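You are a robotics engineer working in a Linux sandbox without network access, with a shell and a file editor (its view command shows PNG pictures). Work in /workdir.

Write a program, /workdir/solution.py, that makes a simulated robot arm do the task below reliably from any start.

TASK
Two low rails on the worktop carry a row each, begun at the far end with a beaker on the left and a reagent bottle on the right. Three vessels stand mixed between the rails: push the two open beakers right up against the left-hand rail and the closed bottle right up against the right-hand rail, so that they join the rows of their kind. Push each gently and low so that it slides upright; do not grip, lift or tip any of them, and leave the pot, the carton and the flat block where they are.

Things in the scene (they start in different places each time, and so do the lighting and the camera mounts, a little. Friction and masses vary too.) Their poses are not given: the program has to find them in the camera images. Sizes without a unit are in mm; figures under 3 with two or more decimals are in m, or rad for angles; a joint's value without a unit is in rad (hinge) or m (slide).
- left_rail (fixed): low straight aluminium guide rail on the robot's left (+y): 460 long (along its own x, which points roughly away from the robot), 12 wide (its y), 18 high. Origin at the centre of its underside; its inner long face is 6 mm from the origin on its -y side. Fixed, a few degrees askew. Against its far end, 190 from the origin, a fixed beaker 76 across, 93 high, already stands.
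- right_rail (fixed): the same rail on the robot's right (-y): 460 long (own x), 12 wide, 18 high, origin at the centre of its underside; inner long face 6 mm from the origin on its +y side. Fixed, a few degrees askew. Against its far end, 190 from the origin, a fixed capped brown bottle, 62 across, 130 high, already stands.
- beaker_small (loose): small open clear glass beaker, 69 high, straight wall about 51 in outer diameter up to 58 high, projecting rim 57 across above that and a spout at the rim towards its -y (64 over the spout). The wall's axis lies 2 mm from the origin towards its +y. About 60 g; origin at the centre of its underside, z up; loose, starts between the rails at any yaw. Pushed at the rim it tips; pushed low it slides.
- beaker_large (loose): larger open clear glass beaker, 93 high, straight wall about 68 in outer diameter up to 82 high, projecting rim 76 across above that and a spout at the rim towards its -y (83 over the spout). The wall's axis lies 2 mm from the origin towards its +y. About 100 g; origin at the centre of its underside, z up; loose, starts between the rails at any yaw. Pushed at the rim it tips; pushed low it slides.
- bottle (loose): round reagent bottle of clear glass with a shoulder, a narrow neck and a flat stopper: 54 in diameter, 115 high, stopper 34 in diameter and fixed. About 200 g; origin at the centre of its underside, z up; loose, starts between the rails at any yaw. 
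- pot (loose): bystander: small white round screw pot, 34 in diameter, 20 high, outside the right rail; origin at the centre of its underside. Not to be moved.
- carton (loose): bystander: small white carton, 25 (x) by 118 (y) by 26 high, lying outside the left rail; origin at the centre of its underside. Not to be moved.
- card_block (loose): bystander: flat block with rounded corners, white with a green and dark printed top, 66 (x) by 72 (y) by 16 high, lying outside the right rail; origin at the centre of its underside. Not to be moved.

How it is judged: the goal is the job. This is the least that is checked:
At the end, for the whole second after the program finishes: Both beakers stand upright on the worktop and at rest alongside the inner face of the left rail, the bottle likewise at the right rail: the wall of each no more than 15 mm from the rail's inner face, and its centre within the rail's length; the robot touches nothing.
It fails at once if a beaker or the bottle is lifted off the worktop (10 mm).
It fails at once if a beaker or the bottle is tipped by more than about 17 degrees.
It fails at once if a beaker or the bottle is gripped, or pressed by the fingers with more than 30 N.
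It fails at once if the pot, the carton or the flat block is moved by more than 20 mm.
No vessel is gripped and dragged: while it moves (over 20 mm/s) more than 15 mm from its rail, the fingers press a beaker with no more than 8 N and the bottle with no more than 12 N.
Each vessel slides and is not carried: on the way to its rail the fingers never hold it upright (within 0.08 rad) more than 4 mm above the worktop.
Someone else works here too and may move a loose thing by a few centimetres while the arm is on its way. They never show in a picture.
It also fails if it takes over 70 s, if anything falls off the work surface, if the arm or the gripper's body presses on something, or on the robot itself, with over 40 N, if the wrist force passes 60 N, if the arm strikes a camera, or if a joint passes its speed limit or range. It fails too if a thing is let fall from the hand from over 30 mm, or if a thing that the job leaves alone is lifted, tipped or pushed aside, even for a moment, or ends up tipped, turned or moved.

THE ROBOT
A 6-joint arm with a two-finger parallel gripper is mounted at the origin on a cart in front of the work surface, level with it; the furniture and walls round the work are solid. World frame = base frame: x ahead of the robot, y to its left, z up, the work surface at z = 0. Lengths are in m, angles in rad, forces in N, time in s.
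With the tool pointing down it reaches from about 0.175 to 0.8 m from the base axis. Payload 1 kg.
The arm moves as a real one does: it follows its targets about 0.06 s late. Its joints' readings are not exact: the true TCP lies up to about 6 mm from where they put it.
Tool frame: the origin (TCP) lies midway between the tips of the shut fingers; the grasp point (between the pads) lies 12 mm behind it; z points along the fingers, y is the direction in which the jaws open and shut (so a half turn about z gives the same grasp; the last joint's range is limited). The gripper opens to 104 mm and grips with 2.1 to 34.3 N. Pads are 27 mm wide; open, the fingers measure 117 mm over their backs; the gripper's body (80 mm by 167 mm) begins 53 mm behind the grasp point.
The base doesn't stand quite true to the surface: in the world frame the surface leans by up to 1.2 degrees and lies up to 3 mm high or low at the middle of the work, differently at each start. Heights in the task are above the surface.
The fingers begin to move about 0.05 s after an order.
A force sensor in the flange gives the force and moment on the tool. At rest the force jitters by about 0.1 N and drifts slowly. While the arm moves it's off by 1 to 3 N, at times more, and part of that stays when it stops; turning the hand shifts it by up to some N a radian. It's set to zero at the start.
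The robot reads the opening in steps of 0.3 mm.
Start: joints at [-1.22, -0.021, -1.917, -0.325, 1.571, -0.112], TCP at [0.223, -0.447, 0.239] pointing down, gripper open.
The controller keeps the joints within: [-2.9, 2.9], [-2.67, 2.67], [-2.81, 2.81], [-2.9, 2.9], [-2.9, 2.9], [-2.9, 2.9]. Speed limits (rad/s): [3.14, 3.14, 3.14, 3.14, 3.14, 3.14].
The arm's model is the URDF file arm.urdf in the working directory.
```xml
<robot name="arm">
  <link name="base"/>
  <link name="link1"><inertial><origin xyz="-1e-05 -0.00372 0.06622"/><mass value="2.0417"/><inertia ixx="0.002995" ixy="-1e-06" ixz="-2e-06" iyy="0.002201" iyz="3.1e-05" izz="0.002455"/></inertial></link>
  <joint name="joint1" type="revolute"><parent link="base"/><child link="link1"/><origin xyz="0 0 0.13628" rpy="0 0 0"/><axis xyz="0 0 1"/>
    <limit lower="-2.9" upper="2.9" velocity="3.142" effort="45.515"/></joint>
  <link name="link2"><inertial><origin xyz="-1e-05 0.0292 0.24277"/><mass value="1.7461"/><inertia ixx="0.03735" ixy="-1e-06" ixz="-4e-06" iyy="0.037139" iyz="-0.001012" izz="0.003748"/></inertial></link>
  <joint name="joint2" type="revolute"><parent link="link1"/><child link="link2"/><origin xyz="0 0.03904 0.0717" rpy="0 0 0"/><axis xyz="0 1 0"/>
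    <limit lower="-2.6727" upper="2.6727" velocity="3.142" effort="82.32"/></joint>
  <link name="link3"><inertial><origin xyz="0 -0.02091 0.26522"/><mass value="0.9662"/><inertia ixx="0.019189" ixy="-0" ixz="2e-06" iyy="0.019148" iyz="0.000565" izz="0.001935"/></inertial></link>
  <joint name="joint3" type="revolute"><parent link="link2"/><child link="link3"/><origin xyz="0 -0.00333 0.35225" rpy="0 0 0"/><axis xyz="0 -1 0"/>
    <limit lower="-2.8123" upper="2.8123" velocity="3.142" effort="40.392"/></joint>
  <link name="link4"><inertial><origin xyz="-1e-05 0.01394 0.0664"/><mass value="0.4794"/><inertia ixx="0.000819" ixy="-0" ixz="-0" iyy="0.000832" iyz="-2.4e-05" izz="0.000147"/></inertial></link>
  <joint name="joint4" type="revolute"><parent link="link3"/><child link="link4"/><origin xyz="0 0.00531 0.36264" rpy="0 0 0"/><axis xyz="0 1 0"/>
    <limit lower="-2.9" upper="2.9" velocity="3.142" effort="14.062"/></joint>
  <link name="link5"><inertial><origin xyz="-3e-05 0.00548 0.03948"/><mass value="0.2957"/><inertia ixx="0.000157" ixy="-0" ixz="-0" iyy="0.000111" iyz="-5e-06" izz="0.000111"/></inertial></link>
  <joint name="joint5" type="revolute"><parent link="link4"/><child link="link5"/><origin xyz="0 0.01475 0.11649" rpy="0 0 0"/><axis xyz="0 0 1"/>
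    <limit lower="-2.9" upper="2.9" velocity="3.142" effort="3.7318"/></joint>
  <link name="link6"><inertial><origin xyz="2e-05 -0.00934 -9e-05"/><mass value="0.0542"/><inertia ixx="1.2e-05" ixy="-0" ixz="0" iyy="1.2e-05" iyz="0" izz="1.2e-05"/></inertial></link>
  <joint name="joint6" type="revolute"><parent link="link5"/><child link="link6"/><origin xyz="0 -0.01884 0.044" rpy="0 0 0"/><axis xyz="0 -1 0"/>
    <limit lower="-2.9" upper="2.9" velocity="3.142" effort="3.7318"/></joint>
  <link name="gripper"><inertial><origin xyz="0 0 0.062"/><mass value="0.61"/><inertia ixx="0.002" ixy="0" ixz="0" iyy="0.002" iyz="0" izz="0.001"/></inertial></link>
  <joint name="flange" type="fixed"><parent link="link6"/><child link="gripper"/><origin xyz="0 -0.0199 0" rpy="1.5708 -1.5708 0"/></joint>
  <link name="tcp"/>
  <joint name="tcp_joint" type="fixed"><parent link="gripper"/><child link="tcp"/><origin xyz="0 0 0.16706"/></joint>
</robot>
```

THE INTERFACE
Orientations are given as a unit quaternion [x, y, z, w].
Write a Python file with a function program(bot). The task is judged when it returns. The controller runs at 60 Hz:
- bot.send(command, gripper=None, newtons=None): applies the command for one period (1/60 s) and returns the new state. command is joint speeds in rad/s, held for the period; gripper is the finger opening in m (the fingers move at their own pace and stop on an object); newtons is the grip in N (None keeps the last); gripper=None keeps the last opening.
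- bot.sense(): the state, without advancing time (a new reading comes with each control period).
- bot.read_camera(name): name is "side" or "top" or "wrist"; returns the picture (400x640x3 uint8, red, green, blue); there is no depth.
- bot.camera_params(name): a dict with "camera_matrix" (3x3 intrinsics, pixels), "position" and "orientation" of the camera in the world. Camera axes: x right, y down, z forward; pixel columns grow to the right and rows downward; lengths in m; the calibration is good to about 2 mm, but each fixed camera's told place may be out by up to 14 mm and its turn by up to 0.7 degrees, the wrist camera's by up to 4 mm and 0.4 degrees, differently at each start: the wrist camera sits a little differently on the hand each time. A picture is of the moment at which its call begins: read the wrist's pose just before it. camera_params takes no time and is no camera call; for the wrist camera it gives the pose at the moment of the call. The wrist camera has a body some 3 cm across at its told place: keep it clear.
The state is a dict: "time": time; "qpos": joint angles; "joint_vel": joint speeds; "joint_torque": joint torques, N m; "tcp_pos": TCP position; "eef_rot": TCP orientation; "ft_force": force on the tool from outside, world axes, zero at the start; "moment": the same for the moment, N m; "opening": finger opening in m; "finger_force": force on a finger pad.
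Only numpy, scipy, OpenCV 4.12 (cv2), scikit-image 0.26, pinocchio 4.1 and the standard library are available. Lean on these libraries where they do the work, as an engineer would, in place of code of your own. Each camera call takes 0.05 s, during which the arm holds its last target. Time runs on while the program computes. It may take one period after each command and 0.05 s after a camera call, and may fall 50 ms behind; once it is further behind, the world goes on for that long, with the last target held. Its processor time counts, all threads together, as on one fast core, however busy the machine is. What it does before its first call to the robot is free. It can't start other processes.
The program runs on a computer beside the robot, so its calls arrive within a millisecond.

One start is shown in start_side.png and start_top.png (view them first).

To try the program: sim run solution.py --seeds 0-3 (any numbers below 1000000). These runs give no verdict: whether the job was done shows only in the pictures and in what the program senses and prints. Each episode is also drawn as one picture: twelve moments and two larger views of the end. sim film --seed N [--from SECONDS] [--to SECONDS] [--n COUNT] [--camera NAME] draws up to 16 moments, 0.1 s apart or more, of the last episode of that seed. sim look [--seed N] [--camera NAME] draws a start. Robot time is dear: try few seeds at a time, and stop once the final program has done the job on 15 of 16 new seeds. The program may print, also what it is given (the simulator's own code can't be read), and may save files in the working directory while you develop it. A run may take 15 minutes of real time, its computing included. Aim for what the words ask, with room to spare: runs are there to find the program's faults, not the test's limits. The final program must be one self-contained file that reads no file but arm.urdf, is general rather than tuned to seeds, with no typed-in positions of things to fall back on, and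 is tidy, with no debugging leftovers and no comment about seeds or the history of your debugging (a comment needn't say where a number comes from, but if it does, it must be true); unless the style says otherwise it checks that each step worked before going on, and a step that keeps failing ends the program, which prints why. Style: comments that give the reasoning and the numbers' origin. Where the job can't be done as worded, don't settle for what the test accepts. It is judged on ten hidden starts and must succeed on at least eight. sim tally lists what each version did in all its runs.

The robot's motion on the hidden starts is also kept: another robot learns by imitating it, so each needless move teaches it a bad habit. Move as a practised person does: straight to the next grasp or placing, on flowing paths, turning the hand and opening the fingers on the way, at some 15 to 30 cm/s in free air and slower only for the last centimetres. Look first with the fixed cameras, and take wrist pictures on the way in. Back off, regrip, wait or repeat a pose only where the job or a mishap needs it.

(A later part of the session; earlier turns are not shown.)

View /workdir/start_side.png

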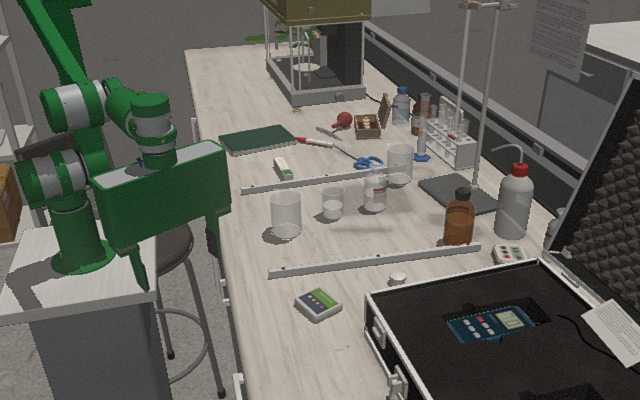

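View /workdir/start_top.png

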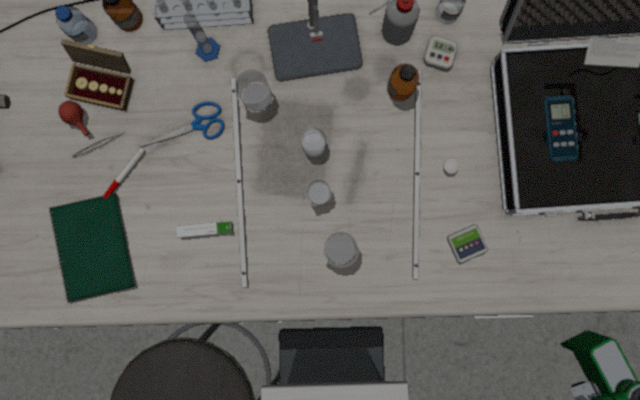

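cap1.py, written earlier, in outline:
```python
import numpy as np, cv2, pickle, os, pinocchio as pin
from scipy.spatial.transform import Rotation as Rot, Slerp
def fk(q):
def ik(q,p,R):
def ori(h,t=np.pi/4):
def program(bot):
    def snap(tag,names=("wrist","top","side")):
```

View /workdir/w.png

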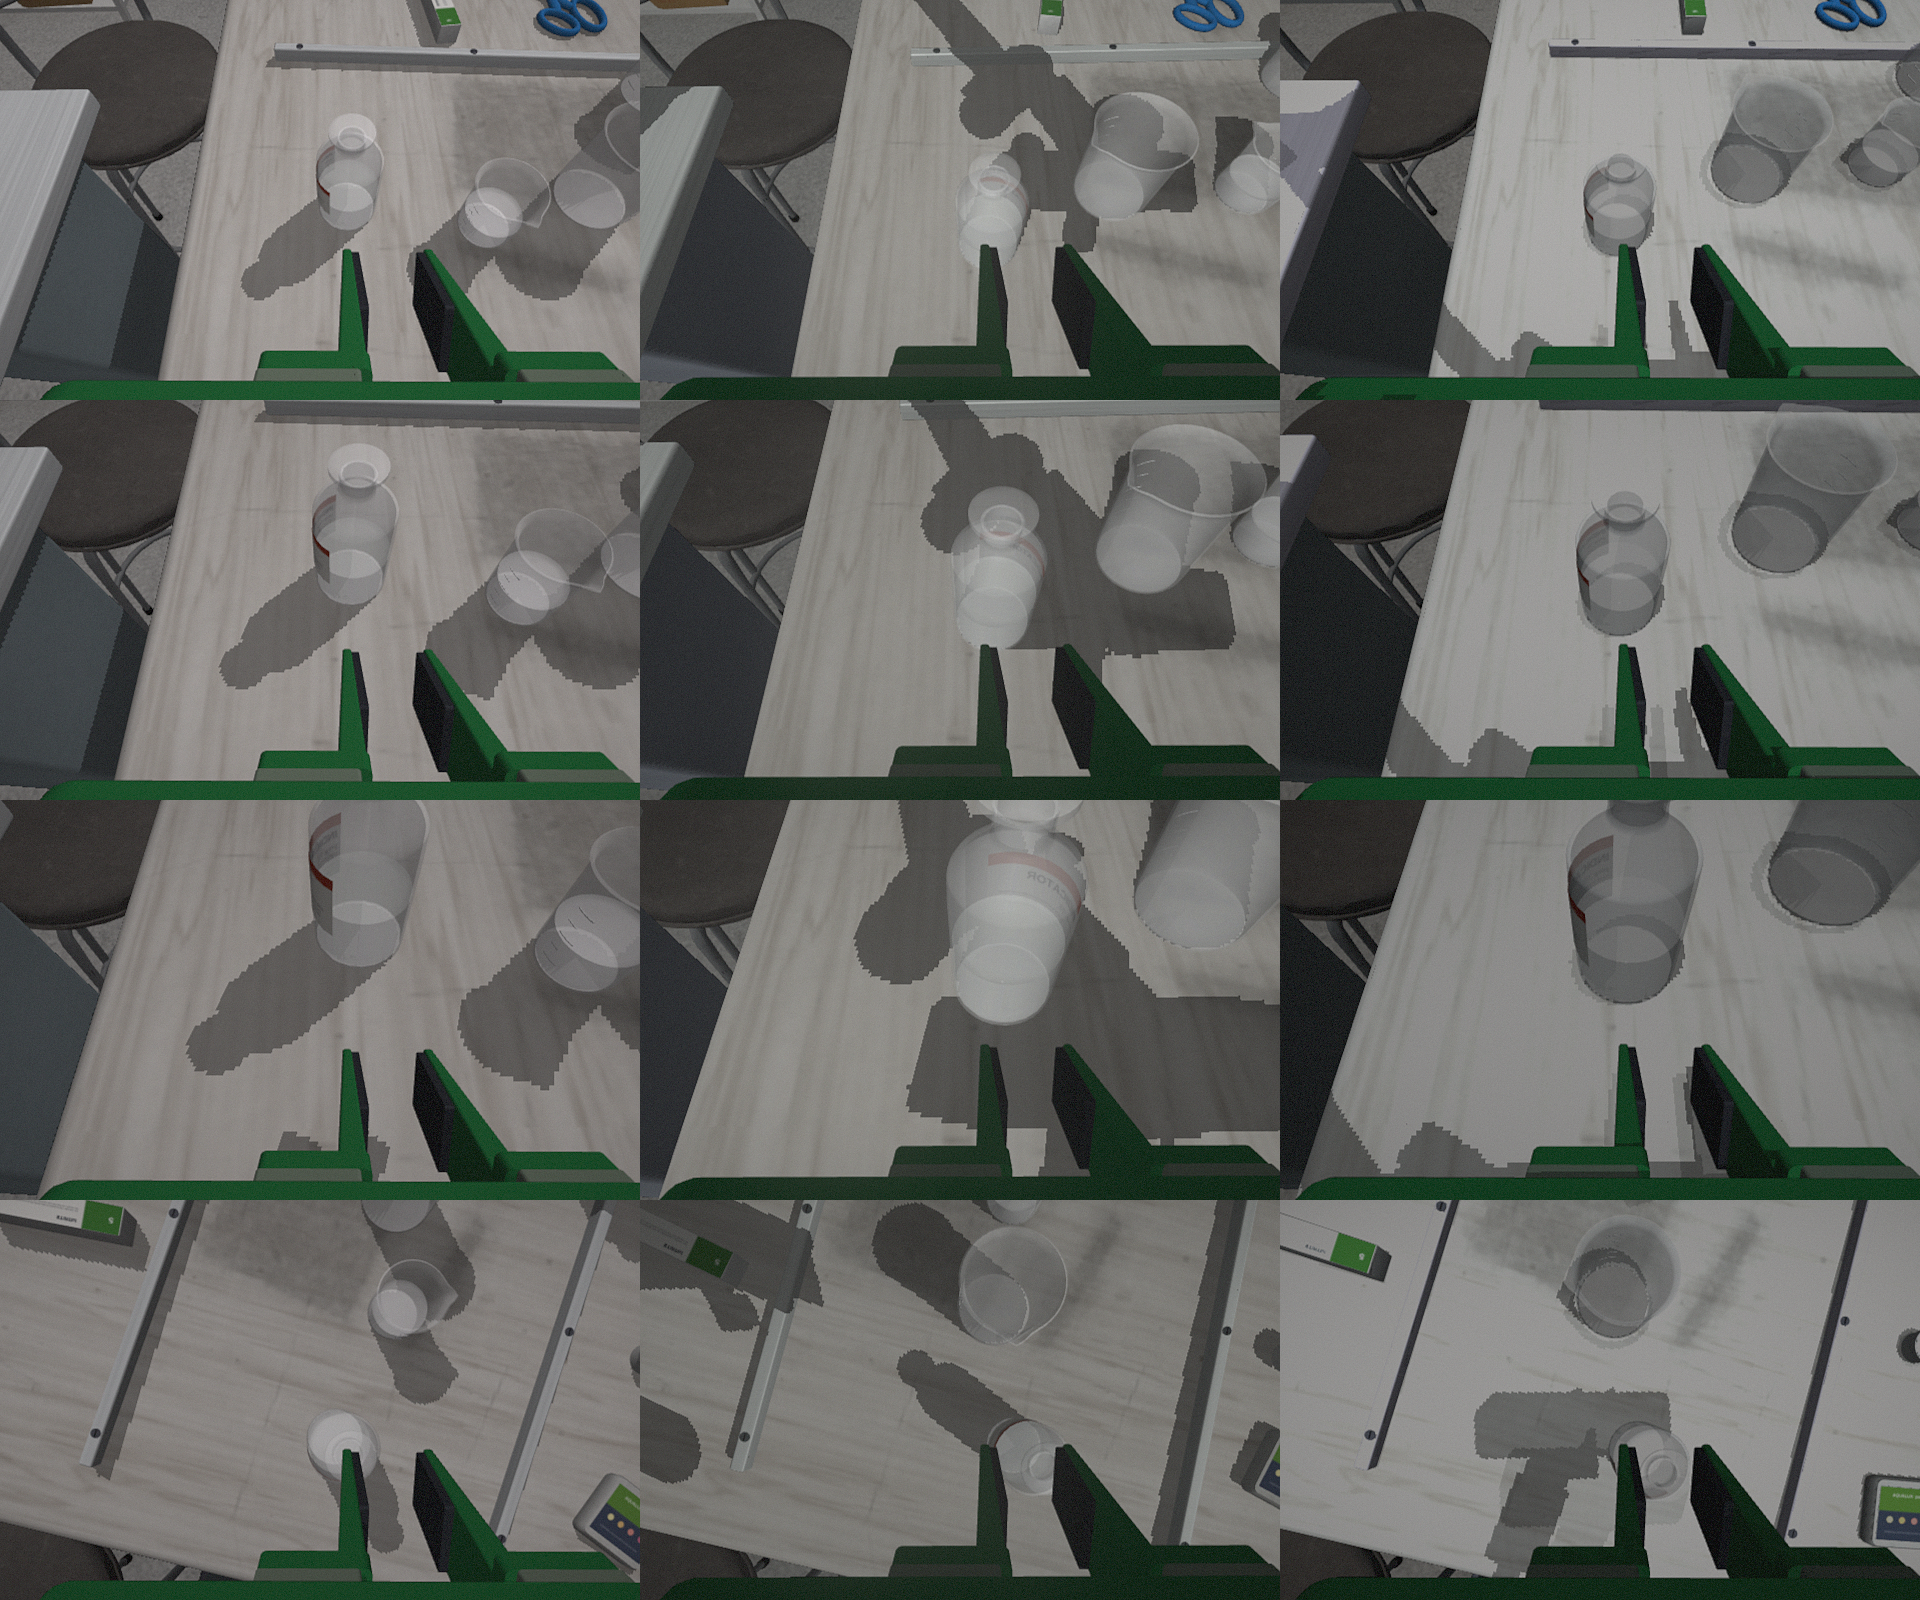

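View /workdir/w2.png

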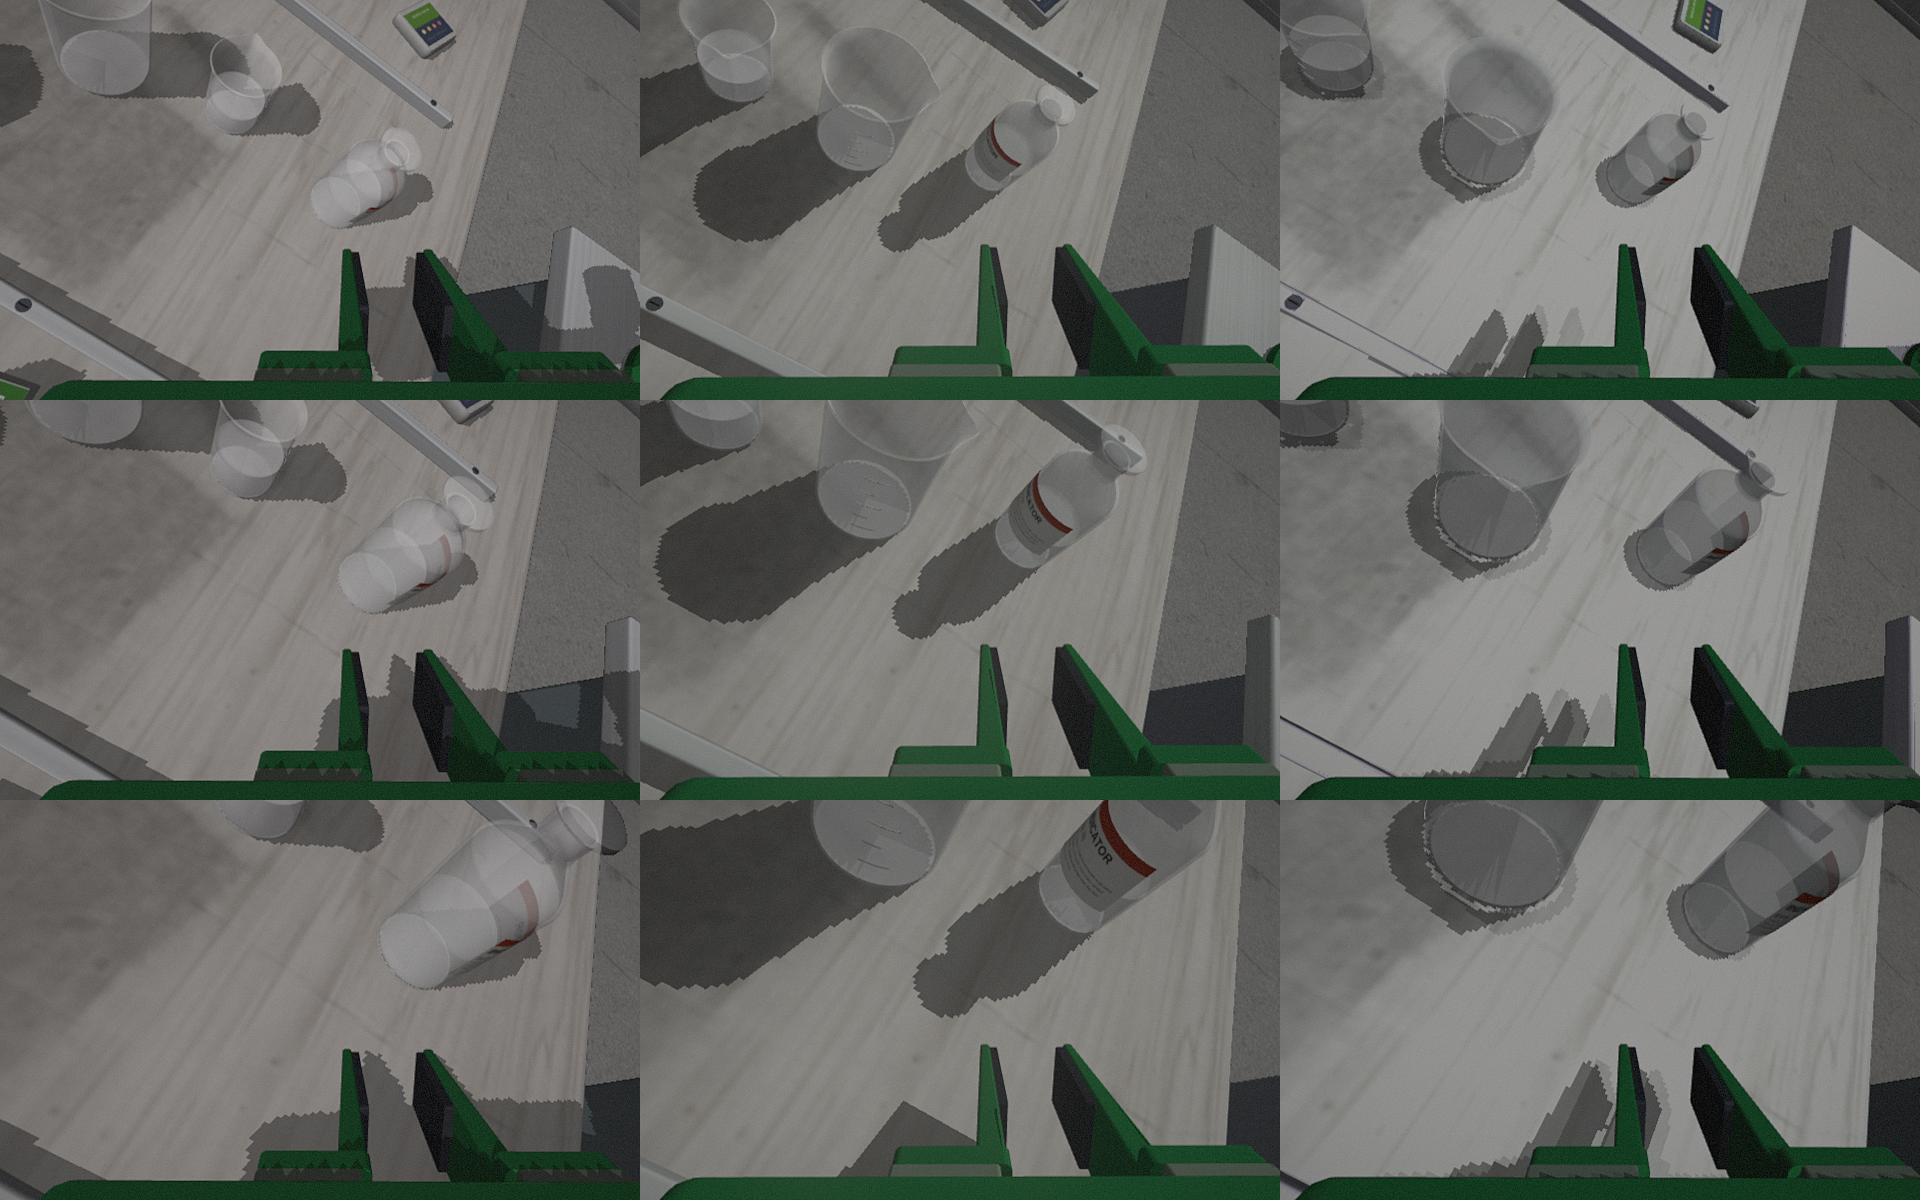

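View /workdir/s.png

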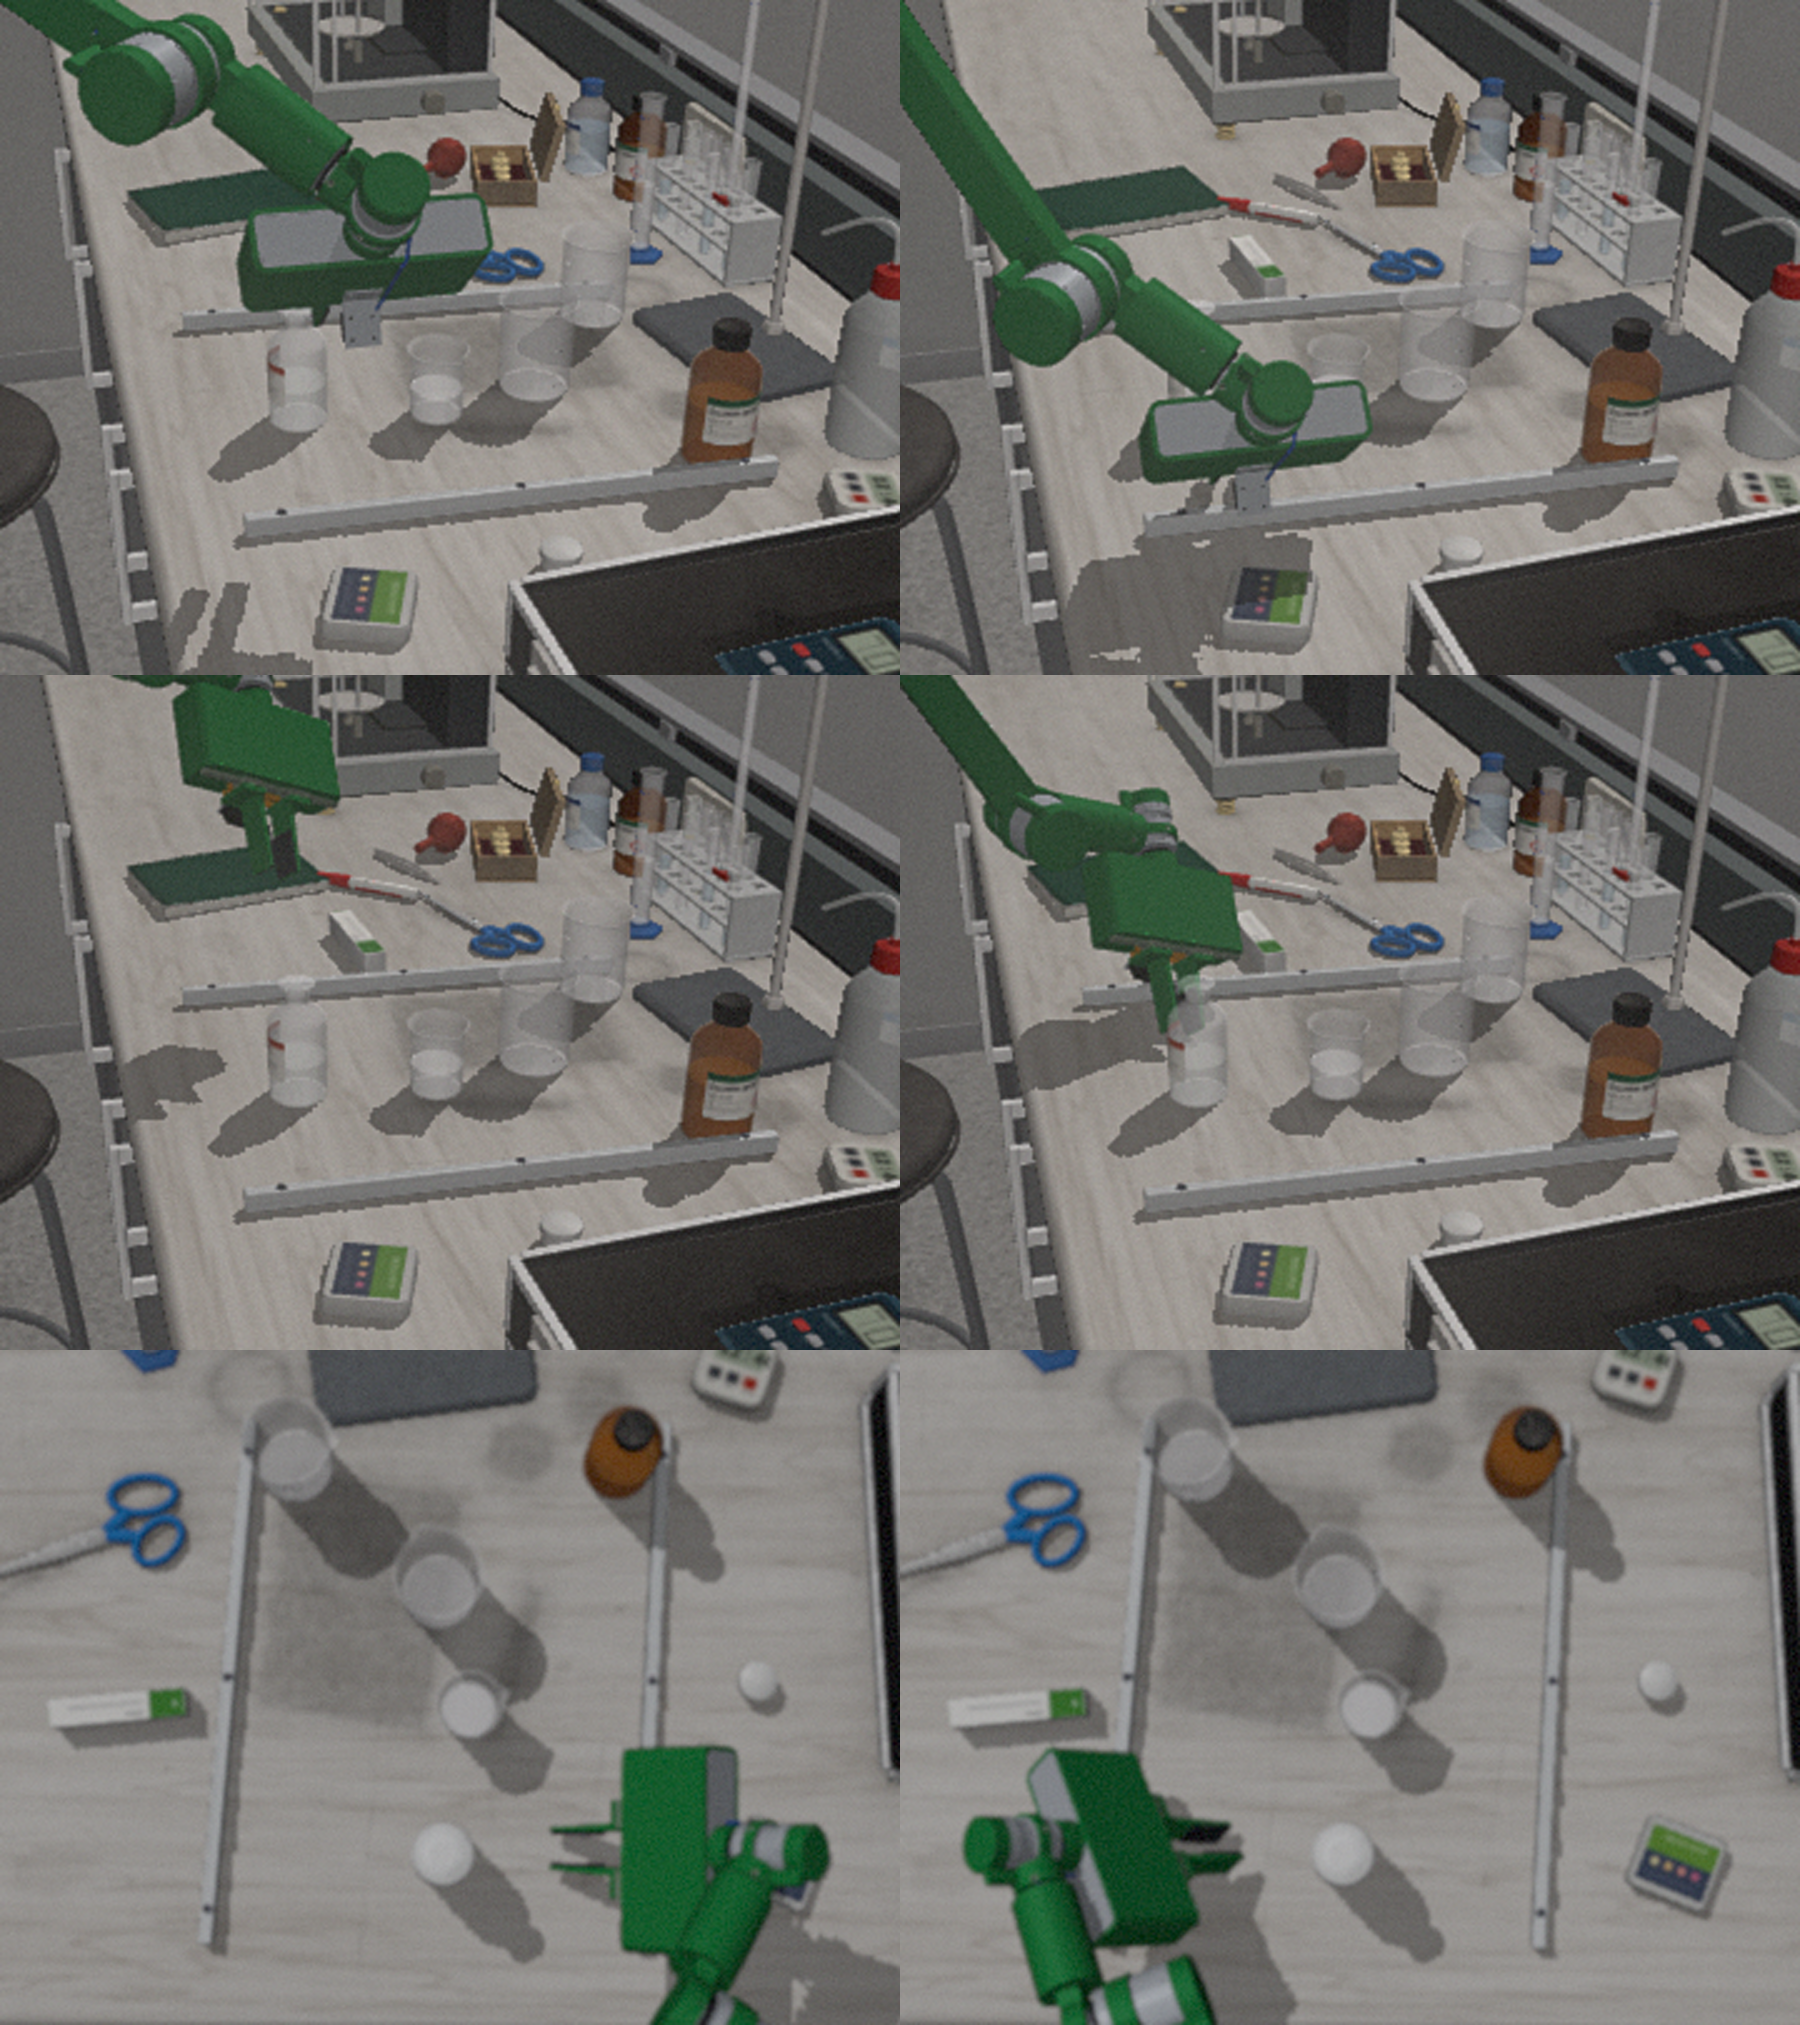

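```bash
cd /workdir; cat > g1.py <<'E'
import pickle,glob,cv2,numpy as np
from scipy.spatial.transform import Rotation as Rot
from cap1 import fk
np.set_printoptions(precision=4,suppress=True,linewidth=200)
for f in sorted(glob.glob('data/c1_*')):
    d=pickle.load(open(f,'rb'))
    for p in d['pics']:
        if p['n']!='wrist':continue
        s=p['s'];R=Rot.from_quat(s['eef_rot']);C=Rot.from_quat(p['p']['orientation'])
        a,B=fk(s['qpos'])
        t=R.inv().apply(p['p']['position']-s['tcp_pos']);r=R.inv()*C
        print(p['tag'],t,r.as_rotvec(),a-s['tcp_pos'],s['opening'])
    K=p['p']['camera_matrix']
    for uv,z in(((320,379),-.065),((347,250),0),((426,250),0),((50,385),-.065)):
        ray=r.apply(np.linalg.solve(K,[*uv,1]));print(uv,t+ray*(z-t[2])/ray[2])
d=pickle.load(open('data/c1_4.pkl','rb'))
im=[p['im'] for p in d['pics'] if p['n']=='wrist'][1]
cv2.imwrite('w.png',cv2.resize((im[220:400,300:540]/255.)**.6*255,None,fx=6,fy=6,interpolation=cv2.INTER_CUBIC)[...,::-1])
E
python g1.py; sim film --seed 11 --from 5.4 --to 5.8 --n 2
```

View /workdir/w.png

View /workdir/pics/film_6_20.png

```text
h170 [ 0.0773 -0.0259 -0.1484] [-0.2298 -0.2306  1.5596] [-0.  0. -0.] 0.02414
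h100 [ 0.0773 -0.0259 -0.1484] [-0.2298 -0.2306  1.5596] [-0.  0. -0.] 0.02414
h30 [ 0.0773 -0.0259 -0.1484] [-0.2298 -0.2306  1.5596] [-0.  0. -0.] 0.02414
touch [ 0.0773 -0.0259 -0.1484] [-0.2298 -0.2306  1.5596] [-0.  0. -0.] 0.0238
mid [ 0.0773 -0.0259 -0.1484] [-0.2298 -0.2306  1.5596] [-0.  0. -0.] 0.02414
h170 [ 0.0773 -0.0259 -0.1484] [-0.2298 -0.2306  1.5596] [ 0.  0. -0.] 0.02414
h100 [ 0.0773 -0.0259 -0.1484] [-0.2298 -0.2306  1.5596] [ 0.  0. -0.] 0.02414
h30 [ 0.0773 -0.0259 -0.1484] [-0.2298 -0.2306  1.5596] [ 0.  0. -0.] 0.02414
touch [ 0.0773 -0.0259 -0.1484] [-0.2298 -0.2306  1.5596] [ 0.  0. -0.] 0.0238
(320, 379) [ 0.0206 -0.0263 -0.065 ]
(347, 250) [ 0.0178 -0.0189  0.    ]
(426, 250) [0.0178 0.0031 0.    ]
(50, 385) [ 0.0194 -0.0719 -0.065 ]
h170 [ 0.0773 -0.0259 -0.1484] [-0.2298 -0.2306  1.5596] [-0.  0. -0.] 0.02414
h100 [ 0.0773 -0.0259 -0.1484] [-0.2298 -0.2306  1.5596] [-0.  0. -0.] 0.02414
h30 [ 0.0773 -0.0259 -0.1484] [-0.2298 -0.2306  1.5596] [-0.  0. -0.] 0.02414
touch [ 0.0773 -0.0259 -0.1484] [-0.2298 -0.2306  1.5596] [-0.  0. -0.] 0.0238
mid [ 0.0773 -0.0259 -0.1484] [-0.2298 -0.2306  1.5596] [-0.  0. -0.] 0.02414
h170 [ 0.0773 -0.0259 -0.1484] [-0.2298 -0.2306  1.5596] [ 0.  0. -0.] 0.02414
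h100 [ 0.0773 -0.0259 -0.1484] [-0.2298 -0.2306  1.5596] [ 0.  0. -0.] 0.02414
h30 [ 0.0773 -0.0259 -0.1484] [-0.2298 -0.2306  1.5596] [ 0.  0. -0.] 0.02414
touch [ 0.0773 -0.0259 -0.1484] [-0.2298 -0.2306  1.5596] [ 0.  0. -0.] 0.0238
(320, 379) [ 0.0206 -0.0263 -0.065 ]
(347, 250) [ 0.0178 -0.019   0.    ]
(426, 250) [0.0178 0.0031 0.    ]
(50, 385) [ 0.0194 -0.0719 -0.065 ]
h170 [ 0.0773 -0.0259 -0.1484] [-0.2298 -0.2306  1.5596] [-0. -0. -0.] 0.02414
h100 [ 0.0773 -0.0259 -0.1484] [-0.2298 -0.2306  1.5596] [-0.  0. -0.] 0.02414
h30 [ 0.0773 -0.0259 -0.1484] [-0.2298 -0.2306  1.5596] [-0.  0. -0.] 0.02414
touch [ 0.0773 -0.0259 -0.1484] [-0.2298 -0.2306  1.5596] [-0.  0. -0.] 0.02414
mid [ 0.0773 -0.0259 -0.1484] [-0.2298 -0.2306  1.5596] [-0.  0. -0.] 0.02414
h170 [ 0.0773 -0.0259 -0.1484] [-0.2298 -0.2306  1.5596] [ 0.  0. -0.] 0.02414
h100 [ 0.0773 -0.0259 -0.1484] [-0.2298 -0.2306  1.5596] [ 0.  0. -0.] 0.02414
h30 [ 0.0773 -0.0259 -0.1484] [-0.2298 -0.2306  1.5596] [ 0.  0. -0.] 0.02414
touch [ 0.0773 -0.0259 -0.1484] [-0.2298 -0.2306  1.5596] [ 0.  0. -0.] 0.0238
(320, 379) [ 0.0206 -0.0263 -0.065 ]
(347, 250) [ 0.0178 -0.019   0.    ]
(426, 250) [0.0178 0.003  0.    ]
(50, 385) [ 0.0194 -0.0719 -0.065 ]
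picture: /workdir/pics/part_0_11.png
[ WARN:0@0.280] global loadsave.cpp:1063 imwrite_ Unsupported depth image for selected encoder is fallbacked to CV_8U.
```

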